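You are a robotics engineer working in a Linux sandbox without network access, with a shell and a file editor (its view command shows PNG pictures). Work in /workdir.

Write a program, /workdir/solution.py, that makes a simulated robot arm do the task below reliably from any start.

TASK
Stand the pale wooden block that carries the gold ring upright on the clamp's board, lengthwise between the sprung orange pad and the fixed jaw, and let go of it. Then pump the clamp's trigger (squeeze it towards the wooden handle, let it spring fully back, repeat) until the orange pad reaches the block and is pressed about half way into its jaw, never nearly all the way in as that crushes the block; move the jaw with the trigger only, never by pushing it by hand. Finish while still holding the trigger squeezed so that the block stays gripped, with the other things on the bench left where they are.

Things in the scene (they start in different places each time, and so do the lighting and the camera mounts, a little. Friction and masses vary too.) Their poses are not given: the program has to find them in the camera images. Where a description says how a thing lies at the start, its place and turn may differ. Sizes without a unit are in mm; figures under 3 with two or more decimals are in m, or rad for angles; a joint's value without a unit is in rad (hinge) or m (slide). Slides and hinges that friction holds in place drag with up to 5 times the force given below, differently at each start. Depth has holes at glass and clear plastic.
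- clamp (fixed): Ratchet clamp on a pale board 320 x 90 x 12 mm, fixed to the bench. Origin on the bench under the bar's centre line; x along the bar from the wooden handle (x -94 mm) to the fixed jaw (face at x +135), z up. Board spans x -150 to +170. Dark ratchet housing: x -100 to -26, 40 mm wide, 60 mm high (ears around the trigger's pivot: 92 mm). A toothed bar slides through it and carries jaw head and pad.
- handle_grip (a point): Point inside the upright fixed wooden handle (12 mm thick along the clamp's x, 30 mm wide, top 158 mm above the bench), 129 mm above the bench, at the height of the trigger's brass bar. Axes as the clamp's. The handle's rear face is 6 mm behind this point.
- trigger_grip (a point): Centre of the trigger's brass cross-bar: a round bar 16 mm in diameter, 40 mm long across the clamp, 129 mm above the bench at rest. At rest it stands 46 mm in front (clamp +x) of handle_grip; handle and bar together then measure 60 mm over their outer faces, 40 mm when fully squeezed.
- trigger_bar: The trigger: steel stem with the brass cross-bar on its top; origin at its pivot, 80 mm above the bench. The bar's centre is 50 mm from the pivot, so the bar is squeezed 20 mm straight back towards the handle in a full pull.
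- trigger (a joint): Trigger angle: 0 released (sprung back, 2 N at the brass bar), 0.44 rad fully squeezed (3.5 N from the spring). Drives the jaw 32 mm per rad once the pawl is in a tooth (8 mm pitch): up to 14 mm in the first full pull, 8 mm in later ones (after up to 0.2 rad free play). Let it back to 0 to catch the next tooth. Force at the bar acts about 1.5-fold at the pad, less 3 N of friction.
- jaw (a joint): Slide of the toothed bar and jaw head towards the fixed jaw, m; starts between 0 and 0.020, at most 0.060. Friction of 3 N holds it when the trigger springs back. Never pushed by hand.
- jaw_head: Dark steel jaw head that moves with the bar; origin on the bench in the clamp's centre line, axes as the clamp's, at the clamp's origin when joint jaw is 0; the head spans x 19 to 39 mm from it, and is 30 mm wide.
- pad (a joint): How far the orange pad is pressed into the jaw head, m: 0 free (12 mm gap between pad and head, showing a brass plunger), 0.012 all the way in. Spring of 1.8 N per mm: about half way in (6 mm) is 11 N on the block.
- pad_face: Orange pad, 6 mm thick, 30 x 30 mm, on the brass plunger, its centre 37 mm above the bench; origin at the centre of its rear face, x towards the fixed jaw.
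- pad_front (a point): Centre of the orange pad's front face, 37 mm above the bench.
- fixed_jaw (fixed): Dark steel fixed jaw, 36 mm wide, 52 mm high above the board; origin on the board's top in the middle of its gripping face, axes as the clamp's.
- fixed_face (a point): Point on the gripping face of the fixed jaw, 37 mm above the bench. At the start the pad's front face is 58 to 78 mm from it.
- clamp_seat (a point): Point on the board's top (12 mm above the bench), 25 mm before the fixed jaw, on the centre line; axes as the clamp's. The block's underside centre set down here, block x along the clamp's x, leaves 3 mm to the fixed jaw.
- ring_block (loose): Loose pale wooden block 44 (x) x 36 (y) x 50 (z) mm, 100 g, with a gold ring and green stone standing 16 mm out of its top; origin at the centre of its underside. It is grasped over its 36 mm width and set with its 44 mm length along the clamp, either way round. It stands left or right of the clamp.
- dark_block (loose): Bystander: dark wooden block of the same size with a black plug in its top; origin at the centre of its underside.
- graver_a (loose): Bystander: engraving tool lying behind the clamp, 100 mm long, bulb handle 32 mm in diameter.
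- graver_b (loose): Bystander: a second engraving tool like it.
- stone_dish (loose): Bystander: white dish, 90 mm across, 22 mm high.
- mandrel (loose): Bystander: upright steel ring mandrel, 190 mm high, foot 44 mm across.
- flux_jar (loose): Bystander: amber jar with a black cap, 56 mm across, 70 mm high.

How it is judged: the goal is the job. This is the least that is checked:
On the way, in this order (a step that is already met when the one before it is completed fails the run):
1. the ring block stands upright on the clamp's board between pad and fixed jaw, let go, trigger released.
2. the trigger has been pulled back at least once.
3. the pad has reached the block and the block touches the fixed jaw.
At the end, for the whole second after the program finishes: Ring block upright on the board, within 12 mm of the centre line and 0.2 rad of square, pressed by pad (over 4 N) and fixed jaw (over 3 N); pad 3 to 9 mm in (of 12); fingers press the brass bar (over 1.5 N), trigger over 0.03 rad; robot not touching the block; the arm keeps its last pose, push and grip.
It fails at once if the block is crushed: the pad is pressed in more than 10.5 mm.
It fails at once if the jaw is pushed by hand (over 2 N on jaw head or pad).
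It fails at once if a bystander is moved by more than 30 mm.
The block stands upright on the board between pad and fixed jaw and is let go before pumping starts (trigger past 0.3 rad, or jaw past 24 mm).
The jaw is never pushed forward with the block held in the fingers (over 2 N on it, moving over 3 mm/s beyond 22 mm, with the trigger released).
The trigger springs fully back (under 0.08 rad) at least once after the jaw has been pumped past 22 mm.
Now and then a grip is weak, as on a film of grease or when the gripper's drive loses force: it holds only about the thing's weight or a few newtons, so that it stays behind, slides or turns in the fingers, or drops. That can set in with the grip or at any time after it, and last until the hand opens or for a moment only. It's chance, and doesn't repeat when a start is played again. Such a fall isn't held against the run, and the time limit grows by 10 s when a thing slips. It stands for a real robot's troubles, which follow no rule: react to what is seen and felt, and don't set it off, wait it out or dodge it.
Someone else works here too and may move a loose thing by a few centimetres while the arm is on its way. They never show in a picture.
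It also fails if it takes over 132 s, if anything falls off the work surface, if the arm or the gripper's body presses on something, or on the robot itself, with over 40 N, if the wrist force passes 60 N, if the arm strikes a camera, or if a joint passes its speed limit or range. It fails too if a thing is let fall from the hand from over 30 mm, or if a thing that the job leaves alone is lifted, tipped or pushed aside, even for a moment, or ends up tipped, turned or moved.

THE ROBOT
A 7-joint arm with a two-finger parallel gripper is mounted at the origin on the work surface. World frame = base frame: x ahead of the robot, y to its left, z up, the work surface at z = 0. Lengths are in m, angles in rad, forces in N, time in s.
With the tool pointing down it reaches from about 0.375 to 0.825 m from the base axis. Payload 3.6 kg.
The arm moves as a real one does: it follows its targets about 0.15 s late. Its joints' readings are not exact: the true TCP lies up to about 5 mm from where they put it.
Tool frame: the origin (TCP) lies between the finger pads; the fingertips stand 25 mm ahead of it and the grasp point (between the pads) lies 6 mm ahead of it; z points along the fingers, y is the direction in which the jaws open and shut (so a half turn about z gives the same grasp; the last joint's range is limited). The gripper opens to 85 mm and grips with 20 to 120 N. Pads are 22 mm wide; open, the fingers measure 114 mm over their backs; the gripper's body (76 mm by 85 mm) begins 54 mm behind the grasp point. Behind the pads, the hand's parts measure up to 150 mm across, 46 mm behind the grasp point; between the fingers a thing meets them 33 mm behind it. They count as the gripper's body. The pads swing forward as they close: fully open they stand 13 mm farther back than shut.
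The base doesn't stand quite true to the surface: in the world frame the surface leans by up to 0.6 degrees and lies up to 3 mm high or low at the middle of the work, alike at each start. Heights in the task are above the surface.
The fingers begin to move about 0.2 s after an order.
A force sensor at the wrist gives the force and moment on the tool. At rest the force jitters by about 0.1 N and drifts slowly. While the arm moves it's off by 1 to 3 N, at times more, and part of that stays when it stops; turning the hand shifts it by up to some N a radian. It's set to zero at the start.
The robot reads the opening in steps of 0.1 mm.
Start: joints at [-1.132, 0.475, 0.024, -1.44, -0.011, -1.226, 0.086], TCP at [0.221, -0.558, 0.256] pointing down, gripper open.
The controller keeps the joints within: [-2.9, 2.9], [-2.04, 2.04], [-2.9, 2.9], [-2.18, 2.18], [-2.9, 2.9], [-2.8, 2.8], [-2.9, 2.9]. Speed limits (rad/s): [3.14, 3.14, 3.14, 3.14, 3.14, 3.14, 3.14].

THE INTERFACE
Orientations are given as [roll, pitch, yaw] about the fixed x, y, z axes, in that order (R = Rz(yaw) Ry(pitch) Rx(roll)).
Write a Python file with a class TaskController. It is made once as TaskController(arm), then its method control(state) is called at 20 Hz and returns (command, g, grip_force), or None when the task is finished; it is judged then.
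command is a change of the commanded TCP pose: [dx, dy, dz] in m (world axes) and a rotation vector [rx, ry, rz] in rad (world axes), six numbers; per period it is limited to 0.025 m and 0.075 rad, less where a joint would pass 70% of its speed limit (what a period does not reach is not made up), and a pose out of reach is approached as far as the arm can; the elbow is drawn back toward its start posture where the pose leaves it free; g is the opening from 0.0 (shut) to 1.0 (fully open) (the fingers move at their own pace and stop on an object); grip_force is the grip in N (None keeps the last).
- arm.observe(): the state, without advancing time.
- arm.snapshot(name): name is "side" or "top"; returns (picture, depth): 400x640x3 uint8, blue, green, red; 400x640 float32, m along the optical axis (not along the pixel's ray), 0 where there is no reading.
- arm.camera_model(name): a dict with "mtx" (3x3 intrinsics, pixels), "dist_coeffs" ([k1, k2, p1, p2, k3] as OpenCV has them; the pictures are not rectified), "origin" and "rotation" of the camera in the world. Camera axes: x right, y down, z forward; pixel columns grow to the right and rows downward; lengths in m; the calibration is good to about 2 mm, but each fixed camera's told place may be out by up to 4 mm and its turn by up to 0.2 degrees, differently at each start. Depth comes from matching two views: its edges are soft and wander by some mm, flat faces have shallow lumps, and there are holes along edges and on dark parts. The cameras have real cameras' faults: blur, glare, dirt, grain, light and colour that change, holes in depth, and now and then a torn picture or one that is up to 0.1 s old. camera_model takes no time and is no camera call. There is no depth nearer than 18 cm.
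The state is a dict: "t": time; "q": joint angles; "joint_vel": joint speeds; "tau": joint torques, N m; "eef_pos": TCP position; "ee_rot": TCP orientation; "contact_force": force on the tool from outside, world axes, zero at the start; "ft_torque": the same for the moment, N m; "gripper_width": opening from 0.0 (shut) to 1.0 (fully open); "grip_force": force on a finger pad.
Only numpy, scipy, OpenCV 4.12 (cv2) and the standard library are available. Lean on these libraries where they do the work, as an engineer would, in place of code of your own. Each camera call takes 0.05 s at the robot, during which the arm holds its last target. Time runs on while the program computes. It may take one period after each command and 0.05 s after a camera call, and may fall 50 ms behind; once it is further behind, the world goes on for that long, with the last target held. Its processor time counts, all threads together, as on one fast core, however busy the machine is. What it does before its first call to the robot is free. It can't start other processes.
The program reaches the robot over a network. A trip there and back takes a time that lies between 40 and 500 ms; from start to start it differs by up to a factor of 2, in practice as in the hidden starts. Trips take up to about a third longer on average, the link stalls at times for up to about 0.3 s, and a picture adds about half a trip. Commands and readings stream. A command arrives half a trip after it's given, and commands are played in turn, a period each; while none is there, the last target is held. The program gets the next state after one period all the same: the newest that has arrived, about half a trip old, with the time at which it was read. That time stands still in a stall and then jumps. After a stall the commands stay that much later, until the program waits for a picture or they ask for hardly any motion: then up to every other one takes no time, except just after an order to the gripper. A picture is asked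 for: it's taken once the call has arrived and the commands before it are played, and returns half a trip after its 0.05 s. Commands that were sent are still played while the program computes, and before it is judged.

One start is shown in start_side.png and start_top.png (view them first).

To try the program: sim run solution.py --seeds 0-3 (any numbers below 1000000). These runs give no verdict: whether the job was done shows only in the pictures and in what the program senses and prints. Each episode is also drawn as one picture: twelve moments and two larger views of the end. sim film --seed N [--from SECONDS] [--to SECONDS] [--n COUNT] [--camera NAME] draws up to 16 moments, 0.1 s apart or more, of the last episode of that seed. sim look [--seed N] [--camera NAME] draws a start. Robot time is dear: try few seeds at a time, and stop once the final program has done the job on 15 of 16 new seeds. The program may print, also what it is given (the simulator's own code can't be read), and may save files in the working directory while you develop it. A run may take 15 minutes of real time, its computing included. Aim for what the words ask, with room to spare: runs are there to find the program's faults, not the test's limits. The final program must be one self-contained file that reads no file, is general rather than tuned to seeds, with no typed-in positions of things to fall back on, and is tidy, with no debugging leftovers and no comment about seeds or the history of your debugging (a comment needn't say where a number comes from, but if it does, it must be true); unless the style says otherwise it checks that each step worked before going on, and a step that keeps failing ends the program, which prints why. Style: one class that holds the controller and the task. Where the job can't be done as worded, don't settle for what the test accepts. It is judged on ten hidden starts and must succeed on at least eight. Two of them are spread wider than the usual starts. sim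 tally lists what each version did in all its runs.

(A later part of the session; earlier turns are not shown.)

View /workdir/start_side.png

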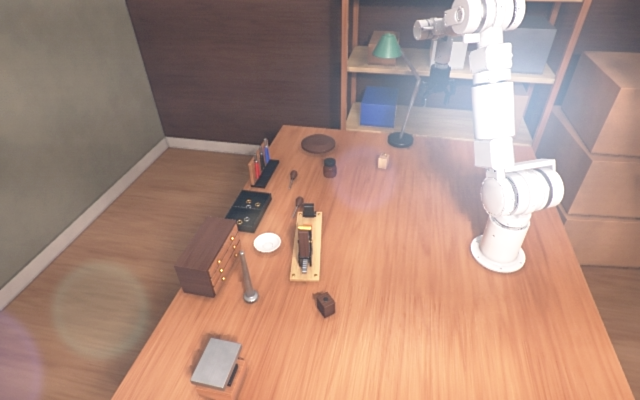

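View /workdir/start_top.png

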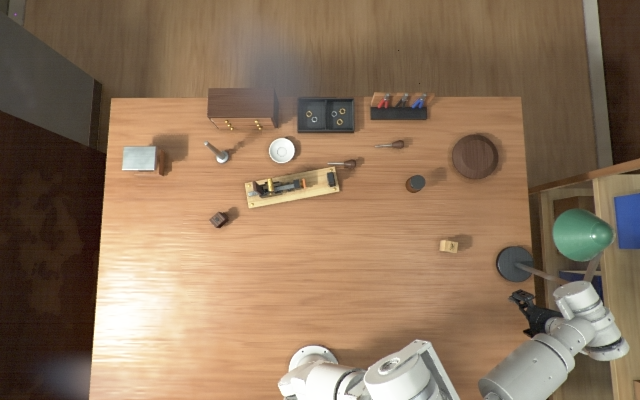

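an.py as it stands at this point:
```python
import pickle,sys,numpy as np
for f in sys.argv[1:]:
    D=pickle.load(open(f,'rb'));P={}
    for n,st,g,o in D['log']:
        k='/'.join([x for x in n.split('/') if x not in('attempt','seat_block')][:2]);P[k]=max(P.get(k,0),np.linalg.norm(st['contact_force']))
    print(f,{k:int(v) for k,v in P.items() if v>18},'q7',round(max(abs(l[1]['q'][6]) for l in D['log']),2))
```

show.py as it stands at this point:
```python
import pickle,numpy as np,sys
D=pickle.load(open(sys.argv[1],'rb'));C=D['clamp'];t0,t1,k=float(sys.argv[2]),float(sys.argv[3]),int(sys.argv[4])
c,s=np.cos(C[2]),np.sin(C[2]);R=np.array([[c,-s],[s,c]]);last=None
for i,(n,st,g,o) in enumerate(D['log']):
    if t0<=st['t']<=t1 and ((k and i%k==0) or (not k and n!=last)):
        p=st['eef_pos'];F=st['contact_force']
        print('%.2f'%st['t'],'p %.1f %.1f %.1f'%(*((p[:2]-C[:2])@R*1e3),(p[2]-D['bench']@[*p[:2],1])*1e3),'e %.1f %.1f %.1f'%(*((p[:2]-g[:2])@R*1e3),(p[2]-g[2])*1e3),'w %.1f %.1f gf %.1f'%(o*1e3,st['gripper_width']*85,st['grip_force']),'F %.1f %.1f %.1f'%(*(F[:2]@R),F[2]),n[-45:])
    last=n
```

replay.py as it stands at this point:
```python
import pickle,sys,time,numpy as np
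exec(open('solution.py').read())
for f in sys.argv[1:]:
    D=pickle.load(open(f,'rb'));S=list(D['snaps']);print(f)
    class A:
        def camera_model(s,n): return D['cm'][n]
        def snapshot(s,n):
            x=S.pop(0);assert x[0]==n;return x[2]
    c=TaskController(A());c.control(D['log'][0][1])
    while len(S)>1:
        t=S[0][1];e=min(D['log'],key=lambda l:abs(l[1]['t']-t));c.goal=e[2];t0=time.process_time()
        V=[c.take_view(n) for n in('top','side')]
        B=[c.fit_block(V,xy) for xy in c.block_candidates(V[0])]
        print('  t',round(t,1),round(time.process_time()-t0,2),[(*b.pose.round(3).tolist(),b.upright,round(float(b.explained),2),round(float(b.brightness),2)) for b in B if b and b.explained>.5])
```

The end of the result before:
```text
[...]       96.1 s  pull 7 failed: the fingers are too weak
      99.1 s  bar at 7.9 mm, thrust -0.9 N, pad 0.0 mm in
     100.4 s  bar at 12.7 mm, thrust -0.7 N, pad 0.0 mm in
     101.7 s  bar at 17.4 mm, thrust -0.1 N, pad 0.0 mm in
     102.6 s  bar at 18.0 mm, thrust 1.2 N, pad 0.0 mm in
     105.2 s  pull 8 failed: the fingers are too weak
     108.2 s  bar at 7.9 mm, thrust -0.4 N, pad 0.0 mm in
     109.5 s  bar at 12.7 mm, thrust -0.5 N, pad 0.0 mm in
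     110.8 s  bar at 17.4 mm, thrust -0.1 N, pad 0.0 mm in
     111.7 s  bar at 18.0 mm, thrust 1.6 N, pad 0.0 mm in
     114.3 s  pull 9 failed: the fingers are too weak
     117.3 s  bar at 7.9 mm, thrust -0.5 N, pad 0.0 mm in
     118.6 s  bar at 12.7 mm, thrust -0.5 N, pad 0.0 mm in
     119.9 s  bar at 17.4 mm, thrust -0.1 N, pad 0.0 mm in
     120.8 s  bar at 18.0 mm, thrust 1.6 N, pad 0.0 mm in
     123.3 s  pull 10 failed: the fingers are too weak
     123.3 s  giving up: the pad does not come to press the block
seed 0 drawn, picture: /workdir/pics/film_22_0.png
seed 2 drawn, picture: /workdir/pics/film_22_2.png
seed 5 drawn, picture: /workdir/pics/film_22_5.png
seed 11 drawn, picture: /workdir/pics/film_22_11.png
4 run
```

```bash
cd /workdir; python3 an.py data/run_*; python3 show.py data/run_10203.pkl 68 71.5 3; python3 show.py data/run_10208.pkl 75 78 4; python3 show.py data/run_10208.pkl 46.5 48.5 1;  python3 show.py data/run_10208.pkl 26 28 2; python3 show.py data/run_10207.pkl 4 17 0; python3 show.py data/run_10205.pkl 19 22 3; python3 replay.py data/run_*
```

```text
data/run_10203.pkl {'feel_fixed_jaw/move': 23, 'put_down/until': 28} q7 1.6
data/run_10205.pkl {'feel_fixed_jaw/move': 28, 'put_down/wait': 22, 'put_down/until': 40, 'pump/release_trigger': 20, 'pump/squeeze_trigger': 26, 'pump/gauge_pad': 24, 'pump/hold_trigger': 18, '': 18} q7 1.81
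data/run_10207.pkl {'feel_fixed_jaw/move': 33, 'put_down/wait': 20, 'put_down/until': 44} q7 1.79
data/run_10208.pkl {'feel_fixed_jaw/move': 27, 'put_down/until': 48} q7 2.16
68.08 p -77.6 -0.7 137.1 e -0.4 -0.7 0.7 w 42.0 42.9 gf 17.0 F 1.7 -4.8 2.0 pump/gauge_pad/squeeze_trigger/until
68.24 p -78.0 -0.7 137.2 e -0.7 -0.7 0.8 w 42.0 42.3 gf 16.2 F 2.7 -4.6 0.2 pump/gauge_pad/measure_thrust
68.34 p -78.0 -0.7 137.2 e -0.7 -0.7 0.8 w 42.0 42.3 gf 16.2 F 2.5 -4.7 -0.4 pump/gauge_pad/measure_thrust
68.50 p -78.0 -0.7 137.2 e -0.3 -0.7 0.7 w 41.2 42.3 gf 16.2 F 2.7 -4.6 -0.9 pump/squeeze_trigger/ramp_trigger
68.69 p -78.0 -0.7 137.2 e 0.2 -0.7 0.6 w 40.1 42.3 gf 16.4 F 2.4 -4.7 -1.4 pump/squeeze_trigger/ramp_trigger
68.83 p -78.0 -0.7 137.2 e 0.6 -0.7 0.5 w 39.4 42.3 gf 16.4 F 2.4 -4.7 -1.7 pump/squeeze_trigger/until
68.99 p -78.0 -0.7 137.2 e 0.6 -0.7 0.5 w 39.4 42.3 gf 16.3 F 2.4 -4.8 -2.0 pump/squeeze_trigger/until
69.14 p -77.9 -0.7 137.2 e 0.6 -0.7 0.5 w 39.4 42.3 gf 16.3 F 2.4 -4.8 -2.0 pump/squeeze_trigger/until
69.27 p -78.3 -0.7 137.3 e 0.3 -0.7 0.6 w 39.4 41.6 gf 16.9 F 2.0 -5.2 -1.6 pump/squeeze_trigger/until
69.45 p -78.9 -0.7 137.4 e -0.4 -0.7 0.7 w 39.4 40.3 gf 19.7 F -2.8 -8.8 3.6 pump/squeeze_trigger/until
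69.59 p -79.2 -0.7 137.5 e -0.6 -0.7 0.8 w 39.4 39.8 gf 20.0 F -2.3 -10.4 5.2 pump/squeeze_trigger/until
69.73 p -79.2 -0.7 137.5 e -0.6 -0.7 0.8 w 39.4 39.8 gf 19.9 F -2.1 -10.4 5.0 pump/squeeze_trigger/until
69.89 p -79.2 -0.7 137.5 e -0.6 -0.7 0.8 w 39.4 39.8 gf 19.9 F -2.3 -10.4 5.1 pump/squeeze_trigger/until
70.03 p -79.2 -0.7 137.5 e -0.6 -0.7 0.8 w 39.4 39.8 gf 19.9 F -2.3 -10.3 5.1 pump/squeeze_trigger/until
70.19 p -79.2 -0.7 137.5 e -0.6 -0.7 0.8 w 39.4 39.8 gf 19.9 F -2.2 -10.3 5.2 pump/squeeze_trigger/until
70.34 p -79.2 -0.7 137.5 e -0.6 -0.7 0.8 w 39.4 39.8 gf 19.9 F -2.2 -10.5 5.2 pump/squeeze_trigger/until
70.49 p -79.2 -0.7 137.5 e -0.6 -0.7 0.8 w 39.4 39.8 gf 19.9 F -2.2 -10.4 5.2 pump/squeeze_trigger/until
70.61 p -79.2 -0.7 137.5 e -0.6 -0.7 0.8 w 39.4 39.8 gf 19.9 F -2.2 -10.4 5.2 pump/squeeze_trigger/until
70.80 p -79.2 -0.7 137.5 e -0.6 -0.7 0.8 w 39.4 39.8 gf 19.9 F -2.2 -10.4 5.2 pump/squeeze_trigger/until
70.95 p -79.2 -0.7 137.5 e -0.6 -0.7 0.8 w 39.4 39.8 gf 19.9 F -2.2 -10.4 5.2 pump/squeeze_trigger/until
71.09 p -79.2 -0.7 137.5 e -2.0 -0.7 1.1 w 42.2 39.8 gf 19.9 F -2.3 -10.4 5.2 pump/release_trigger/ramp_trigger
71.24 p -79.2 -0.7 137.5 e -6.2 -0.7 2.2 w 50.5 39.8 gf 19.9 F -2.3 -10.4 5.1 pump/release_trigger/ramp_trigger
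71.34 p -79.2 -0.7 137.5 e -10.4 -0.7 3.8 w 58.9 39.8 gf 19.9 F -2.2 -10.4 5.2 pump/release_trigger/ramp_trigger
75.00 p -77.5 -0.8 135.8 e -0.7 -0.8 -0.7 w 42.0 42.5 gf 16.4 F -2.0 0.6 13.6 pump/gauge_pad/squeeze_trigger/until
75.22 p -77.6 -0.8 135.8 e -0.8 -0.8 -0.6 w 42.0 42.4 gf 15.6 F -0.8 1.2 14.8 pump/gauge_pad/measure_thrust
75.39 p -77.6 -0.8 135.8 e -0.5 -0.8 -0.7 w 41.3 42.4 gf 15.6 F -0.8 1.3 14.8 pump/squeeze_trigger/ramp_trigger
75.62 p -77.6 -0.8 135.8 e 0.2 -0.8 -0.9 w 39.9 42.4 gf 15.6 F -0.7 1.1 14.9 pump/squeeze_trigger/ramp_trigger
75.80 p -77.6 -0.8 135.8 e 0.4 -0.8 -0.9 w 39.6 42.4 gf 15.6 F -0.6 1.4 14.8 pump/squeeze_trigger/until
76.02 p -78.0 -0.8 135.9 e -0.1 -0.8 -0.8 w 39.6 41.3 gf 16.2 F -0.8 1.2 14.8 pump/squeeze_trigger/until
76.21 p -78.7 -0.8 136.1 e -0.7 -0.8 -0.6 w 39.6 40.0 gf 19.1 F -1.5 0.8 16.0 pump/squeeze_trigger/until
76.39 p -78.7 -0.8 136.1 e -0.8 -0.8 -0.6 w 39.6 40.0 gf 19.1 F -0.7 1.2 15.2 pump/squeeze_trigger/until
76.63 p -78.7 -0.8 136.1 e -0.8 -0.8 -0.6 w 39.6 40.0 gf 19.1 F -0.7 1.1 15.2 pump/squeeze_trigger/until
76.83 p -78.7 -0.8 136.1 e -0.8 -0.8 -0.6 w 39.6 40.0 gf 19.1 F -0.8 1.1 15.3 pump/squeeze_trigger/until
77.03 p -78.7 -0.8 136.1 e -0.8 -0.8 -0.6 w 39.6 40.0 gf 19.1 F -0.7 1.1 15.2 pump/squeeze_trigger/until
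77.22 p -78.7 -0.8 136.1 e -0.8 -0.8 -0.6 w 39.6 40.0 gf 19.1 F -0.7 1.1 15.2 pump/squeeze_trigger/until
77.43 p -78.7 -0.8 136.1 e -0.8 -0.8 -0.6 w 39.6 40.0 gf 19.1 F -0.8 1.1 15.2 pump/squeeze_trigger/until
77.62 p -78.7 -0.8 136.1 e -0.8 -0.8 -0.6 w 39.6 40.0 gf 19.1 F -0.7 1.2 15.2 pump/squeeze_trigger/until
77.83 p -78.7 -0.8 136.1 e -0.8 -0.8 -0.6 w 39.6 40.0 gf 19.1 F -0.8 1.1 15.2 pump/squeeze_trigger/until
46.50 p 107.9 -0.3 64.2 e -0.1 -0.3 5.0 w 0.0 35.6 gf 21.2 F -0.1 -0.9 -0.7 attempt/seat_block/put_down/feel
46.53 p 107.9 -0.3 63.9 e -0.1 -0.3 5.0 w 0.0 35.6 gf 21.2 F 0.1 -0.9 -0.5 attempt/seat_block/put_down/feel
46.62 p 107.9 -0.3 63.2 e -0.1 -0.3 5.0 w 0.0 35.6 gf 21.2 F -0.2 -0.8 -0.5 attempt/seat_block/put_down/feel
46.67 p 107.9 -0.3 62.7 e -0.1 -0.3 5.0 w 0.0 35.6 gf 21.2 F -0.0 -1.0 -0.4 attempt/seat_block/put_down/feel
46.70 p 107.9 -0.3 62.4 e -0.1 -0.3 5.0 w 0.0 35.6 gf 21.2 F -0.0 -0.9 -0.6 attempt/seat_block/put_down/feel
46.77 p 107.9 -0.3 61.9 e -0.1 -0.3 5.0 w 0.0 35.6 gf 21.2 F 0.0 -0.9 -0.5 attempt/seat_block/put_down/feel
46.82 p 107.9 -0.3 61.5 e -0.1 -0.3 5.0 w 0.0 35.6 gf 21.2 F 0.1 -1.3 -0.5 attempt/seat_block/put_down/feel
46.84 p 107.9 -0.3 61.3 e -0.1 -0.3 5.0 w 0.0 35.6 gf 21.2 F -0.1 -1.1 -0.6 attempt/seat_block/put_down/feel
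46.92 p 107.9 -0.3 60.6 e -0.1 -0.3 5.0 w 0.0 35.6 gf 21.2 F -0.1 -1.3 -0.5 attempt/seat_block/put_down/feel
46.97 p 107.9 -0.3 60.1 e -0.1 -0.3 5.0 w 0.0 35.6 gf 21.2 F -0.1 -1.2 -0.4 attempt/seat_block/put_down/feel
47.01 p 107.9 -0.3 59.7 e -0.1 -0.3 5.0 w 0.0 35.6 gf 21.2 F 0.2 -1.1 -0.5 attempt/seat_block/put_down/feel
47.04 p 107.9 -0.3 59.3 e -0.1 -0.3 5.0 w 0.0 35.6 gf 21.2 F 0.2 -1.2 -0.6 attempt/seat_block/put_down/feel
47.12 p 107.9 -0.3 58.6 e -0.1 -0.3 4.9 w 0.0 35.6 gf 21.2 F 0.1 -1.2 -0.3 attempt/seat_block/put_down/feel
47.17 p 107.9 -0.3 58.1 e -0.1 -0.3 5.0 w 0.0 35.6 gf 21.2 F -0.1 -1.1 -0.5 attempt/seat_block/put_down/feel
47.22 p 107.9 -0.3 57.7 e -0.1 -0.3 5.0 w 0.0 35.6 gf 21.2 F -0.1 -0.9 -0.6 attempt/seat_block/put_down/feel
47.25 p 107.9 -0.3 57.4 e -0.1 -0.3 5.0 w 0.0 35.6 gf 21.2 F -0.1 -1.0 -0.4 attempt/seat_block/put_down/feel
47.33 p 107.9 -0.3 56.9 e -0.1 -0.3 0.0 w 0.0 35.6 gf 22.1 F -0.9 -2.2 6.5 attempt/seat_block/put_down/wait
47.38 p 108.0 -0.1 56.8 e -0.0 -0.1 -0.1 w 0.0 35.6 gf 22.8 F -1.0 -2.6 12.7 attempt/seat_block/put_down/wait
47.39 p 108.0 -0.0 56.8 e 0.0 -0.0 -0.1 w 0.0 35.6 gf 23.1 F -1.1 -2.8 14.8 attempt/seat_block/put_down/wait
47.39 p 108.0 -0.0 56.8 e 0.0 -0.0 -0.1 w 0.0 35.6 gf 23.1 F -1.1 -2.8 14.8 attempt/seat_block/put_down/wait
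47.51 p 108.3 0.4 56.7 e 0.3 0.4 -0.2 w 60.0 35.6 gf 24.8 F -2.9 -4.3 28.5 attempt/seat_block/put_down/until
47.55 p 108.4 0.6 56.6 e 0.4 0.6 -0.3 w 60.0 35.6 gf 25.4 F -3.7 -5.0 33.6 attempt/seat_block/put_down/until
47.62 p 108.4 0.7 56.5 e 0.4 0.7 -0.4 w 60.0 35.6 gf 26.9 F -5.0 -7.5 44.5 attempt/seat_block/put_down/until
47.67 p 108.4 0.7 56.5 e 0.4 0.7 -0.4 w 60.0 35.6 gf 27.1 F -5.1 -8.2 46.6 attempt/seat_block/put_down/until
47.73 p 108.4 0.7 56.5 e 0.4 0.7 -0.4 w 60.0 35.6 gf 27.3 F -5.4 -8.7 47.6 attempt/seat_block/put_down/until
47.77 p 108.4 0.7 56.5 e 0.4 0.7 -0.4 w 60.0 35.6 gf 27.3 F -5.4 -8.4 47.7 attempt/seat_block/put_down/until
47.79 p 108.4 0.7 56.5 e 0.4 0.7 -0.4 w 60.0 35.6 gf 26.7 F -4.4 -6.3 41.1 attempt/seat_block/put_down/until
47.87 p 108.4 0.7 56.6 e 0.4 0.7 -0.3 w 60.0 35.6 gf 25.1 F -2.8 -2.2 29.7 attempt/seat_block/put_down/until
47.92 p 108.4 0.7 56.6 e 0.4 0.7 -0.3 w 60.0 35.6 gf 24.8 F -2.5 -0.9 27.5 attempt/seat_block/put_down/until
47.97 p 108.4 0.7 56.6 e 0.4 0.7 -0.3 w 60.0 35.6 gf 24.7 F -2.4 -0.2 26.6 attempt/seat_block/put_down/until
47.99 p 108.4 0.7 56.6 e 0.4 0.7 -0.3 w 60.0 35.6 gf 24.7 F -2.3 -0.2 26.5 attempt/seat_block/put_down/until
48.04 p 108.0 0.5 55.8 e 0.0 0.5 -1.1 w 60.0 39.1 gf 0.0 F -3.0 -0.8 -3.0 attempt/seat_block/put_down/until
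48.12 p 108.1 -0.3 55.8 e 0.1 -0.3 -1.9 w 60.0 49.9 gf 0.0 F -0.1 -1.0 -1.4 attempt/seat_block/move
48.17 p 108.1 -0.5 56.0 e 0.1 -0.5 -3.4 w 60.0 58.5 gf 0.0 F -0.1 -0.8 0.1 attempt/seat_block/move
48.23 p 108.1 -0.7 56.1 e 0.1 -0.7 -5.8 w 60.0 60.0 gf 0.0 F 0.1 -1.1 0.8 attempt/seat_block/move
48.27 p 108.1 -0.8 55.9 e 0.1 -0.8 -9.3 w 60.0 60.0 gf 0.0 F -0.3 -1.4 -0.6 attempt/seat_block/move
48.33 p 108.1 -0.9 56.0 e 0.1 -0.9 -13.4 w 60.0 60.0 gf 0.0 F 0.0 -1.1 0.2 attempt/seat_block/move
48.34 p 108.0 -0.9 56.0 e 0.0 -0.9 -18.4 w 60.0 60.0 gf 0.0 F -0.1 -1.4 -0.2 attempt/seat_block/move
48.39 p 108.1 -0.9 56.0 e 0.1 -0.9 -24.2 w 60.0 60.0 gf 0.0 F -0.1 -1.1 0.5 attempt/seat_block/move
48.43 p 108.0 -1.1 56.0 e 0.0 -1.1 -30.9 w 60.0 60.0 gf 0.0 F -0.1 -1.3 0.4 attempt/seat_block/move
48.50 p 108.0 -1.1 56.0 e 0.0 -1.1 -38.4 w 60.0 60.0 gf 0.0 F -0.1 -1.2 0.1 attempt/seat_block/move
26.02 p 147.8 242.6 45.5 e 0.1 -0.0 2.5 w 0.0 52.6 gf 0.0 F 0.1 0.5 0.1 attempt/seat_block/pick_block/close_on_block
26.12 p 147.8 242.7 45.3 e 0.1 0.1 2.3 w 0.0 38.6 gf 0.3 F 1.5 -2.1 1.7 attempt/seat_block/pick_block/close_on_block
26.21 p 147.7 243.8 45.3 e 0.0 1.2 2.3 w 0.0 35.6 gf 21.0 F 0.1 0.7 3.9 attempt/seat_block/pick_block/close_on_block
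26.32 p 147.7 243.9 45.3 e 0.0 1.3 2.3 w 0.0 35.6 gf 21.5 F 0.0 0.5 7.2 attempt/seat_block/pick_block/close_on_block
26.43 p 147.6 243.5 44.1 e -0.2 0.9 -1.3 w 0.0 35.7 gf 9.6 F 0.2 0.6 1.2 attempt/seat_block/carry_block/move
26.52 p 147.3 243.1 43.5 e -0.4 0.5 -7.5 w 0.0 35.8 gf 7.2 F 0.2 0.5 0.8 attempt/seat_block/carry_block/move
26.63 p 147.2 243.0 43.3 e -0.6 0.4 -15.7 w 0.0 35.8 gf 7.1 F 0.3 0.6 0.8 attempt/seat_block/carry_block/move
26.73 p 146.9 242.8 43.3 e -0.8 0.2 -23.7 w 0.0 35.8 gf 7.1 F 0.3 0.6 0.7 attempt/seat_block/carry_block/move
26.83 p 145.8 242.6 43.5 e -1.9 -0.0 -31.5 w 0.0 35.8 gf 6.9 F -0.4 0.3 -0.5 attempt/seat_block/carry_block/move
26.93 p 145.3 242.1 44.3 e -2.5 -0.5 -38.7 w 0.0 35.8 gf 6.7 F -0.0 0.5 -0.8 attempt/seat_block/carry_block/move
27.00 p 145.0 241.3 46.4 e -2.7 -1.3 -43.8 w 0.0 35.8 gf 6.3 F -0.4 0.4 -1.2 attempt/seat_block/carry_block/move
27.12 p 145.5 241.9 56.5 e -2.2 -0.7 -37.7 w 0.0 35.8 gf 4.4 F 0.5 0.8 -0.1 attempt/seat_block/carry_block/move
27.23 p 146.2 242.2 65.6 e -1.5 -0.4 -29.4 w 0.0 35.6 gf 7.0 F 0.3 0.8 -0.8 attempt/seat_block/carry_block/move
27.32 p 146.9 242.3 74.4 e 0.1 2.4 -20.6 w 0.0 35.0 gf 6.6 F 0.4 0.2 -0.8 attempt/seat_block/carry_block/move
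27.43 p 147.4 242.5 83.6 e 0.6 2.6 -11.4 w 50.0 17.9 gf 0.0 F -0.1 0.4 -0.2 attempt/back_off/wait
27.52 p 147.6 242.5 89.8 e 0.8 2.6 -5.2 w 50.0 3.2 gf 0.0 F -0.0 0.1 -0.0 attempt/back_off/wait
27.62 p 147.7 242.5 93.7 e 0.8 2.6 -1.3 w 50.0 0.0 gf 0.0 F 0.8 0.8 0.3 attempt/back_off/wait
27.72 p 147.7 241.9 94.9 e 0.8 2.0 -0.1 w 50.0 0.0 gf 0.0 F 0.2 0.4 -0.1 attempt/back_off/wait
27.82 p 147.8 241.4 96.4 e 0.9 1.5 -1.6 w 50.0 0.0 gf 0.0 F 0.2 0.3 0.2 attempt/back_off/move
27.89 p 147.5 241.1 96.6 e 0.7 1.2 -7.4 w 50.0 0.5 gf 0.0 F -0.0 0.5 0.2 attempt/back_off/move
5.21 p 213.8 -29.2 135.4 e 71.6 -35.6 23.7 w 64.0 64.0 gf 0.0 F 0.5 1.4 0.7 attempt/feel_fixed_jaw/move
5.87 p 141.6 6.0 109.0 e -0.6 -0.4 40.1 w 64.0 64.0 gf 0.0 F 0.3 0.9 0.7 attempt/feel_fixed_jaw/settle
6.71 p 142.3 4.9 68.9 e 0.1 -1.4 0.0 w 63.3 64.0 gf 0.0 F -0.0 1.4 0.2 attempt/feel_fixed_jaw/close_until_touch
8.52 p 142.2 5.5 69.2 e -0.0 -0.9 0.4 w 64.0 47.0 gf 1.4 F -0.3 -0.0 2.2 attempt/feel_fixed_jaw/wait
8.82 p 142.3 3.6 69.0 e 0.1 -2.5 -0.8 w 64.0 42.8 gf 5.1 F -0.9 -9.4 10.5 attempt/feel_fixed_jaw/move
9.32 p 142.0 7.1 69.5 e -0.2 7.1 -27.4 w 0.0 63.9 gf 0.0 F -0.2 1.5 0.1 attempt/feel_fixed_jaw/until
10.34 p 142.0 -0.3 97.4 e -0.2 -0.3 1.2 w 0.0 1.3 gf 0.0 F -0.1 1.4 -0.1 attempt/feel_fixed_jaw/feel
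12.57 p 142.1 -0.3 89.0 e -0.1 -0.3 -0.7 w 0.0 0.0 gf 1.9 F -0.4 1.1 4.2 attempt/feel_fixed_jaw/move
13.67 p 119.2 -0.8 96.9 e 10.0 -0.8 19.9 w 0.0 0.0 gf 0.0 F 0.3 1.0 -0.2 attempt/feel_fixed_jaw/settle
14.22 p 107.9 0.6 78.3 e -2.0 0.6 1.3 w 0.0 0.0 gf 0.0 F -0.2 1.1 0.1 attempt/feel_fixed_jaw/feel
16.12 p 124.0 -0.5 76.7 e 0.9 -0.5 -0.7 w 0.0 0.0 gf 3.0 F -6.1 0.3 -0.0 attempt/feel_fixed_jaw/move
16.75 p 122.8 -2.0 78.0 e 13.6 -2.0 -33.6 w 85.0 0.0 gf 0.0 F 0.2 0.9 -0.1 tempt/seat_block/hover_over_block/travel/move
19.22 p -14.0 -21.4 205.3 e 175.1 36.4 2.2 w 85.0 85.0 gf 0.0 F 1.0 -0.2 0.1 tempt/seat_block/hover_over_block/travel/move
19.37 p -55.2 -29.1 205.4 e 175.1 36.8 2.3 w 85.0 85.0 gf 0.0 F -6.9 -1.7 -0.6 tempt/seat_block/hover_over_block/travel/move
19.52 p -73.4 -34.8 204.9 e 198.1 39.2 1.6 w 85.0 85.0 gf 0.0 F 4.2 0.8 0.1 tempt/seat_block/hover_over_block/travel/move
19.65 p -110.5 -41.4 204.6 e 202.3 40.7 1.4 w 85.0 85.0 gf 0.0 F 0.8 1.1 -0.3 tempt/seat_block/hover_over_block/travel/move
19.82 p -158.6 -51.3 204.5 e 195.3 38.9 1.3 w 85.0 85.0 gf 0.0 F -0.1 0.4 0.3 tempt/seat_block/hover_over_block/travel/move
19.97 p -198.7 -60.8 205.3 e 196.4 37.6 2.1 w 85.0 85.0 gf 0.0 F 0.3 -0.2 -1.0 tempt/seat_block/hover_over_block/travel/move
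20.11 p -237.5 -68.3 205.5 e 191.9 36.8 9.4 w 85.0 85.0 gf 0.0 F -0.2 0.3 0.0 tempt/seat_block/hover_over_block/travel/move
20.26 p -278.6 -76.3 205.6 e 171.3 32.8 30.7 w 85.0 85.0 gf 0.0 F -0.7 0.4 -0.1 tempt/seat_block/hover_over_block/travel/move
20.43 p -324.3 -85.3 205.7 e 132.3 25.2 56.8 w 85.0 85.0 gf 0.0 F 0.2 -0.3 0.1 tempt/seat_block/hover_over_block/travel/move
20.57 p -363.1 -92.9 205.8 e 93.5 17.6 75.8 w 85.0 85.0 gf 0.0 F -0.2 0.1 -1.0 tempt/seat_block/hover_over_block/travel/move
20.71 p -401.0 -100.1 204.4 e 55.6 10.3 79.4 w 85.0 85.0 gf 0.0 F -2.0 0.8 0.1 tempt/seat_block/hover_over_block/travel/move
20.86 p -432.3 -106.1 193.3 e 24.3 4.3 68.3 w 85.0 85.0 gf 0.0 F -0.3 -0.0 0.4 attempt/seat_block/hover_over_block/wait
21.02 p -452.7 -110.3 167.5 e 3.9 0.1 42.5 w 85.0 85.0 gf 0.0 F -2.1 -0.3 0.7 attempt/seat_block/hover_over_block
21.92 p -455.7 -111.4 124.8 e 0.9 -1.0 -9.6 w 85.0 85.0 gf 0.0 F -0.5 0.1 0.1 attempt/seat_block/look_from/travel/move
data/run_10203.pkl
   0.0 s  clamp at [ 0.609 -0.099 -1.816], jaw at 19 mm, block at [0.504 0.406 0.982]
Traceback (most recent call last):
  File "/workdir/replay.py", line 12, in <module>
    V=[c.take_view(n) for n in('top','side')]
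       ~~~~~~~~~~~^^^
  File "<string>", line 706, in take_view
  File "/workdir/replay.py", line 8, in snapshot
    x=S.pop(0);assert x[0]==n;return x[2]
                      ^^^^^^^
AssertionError
```

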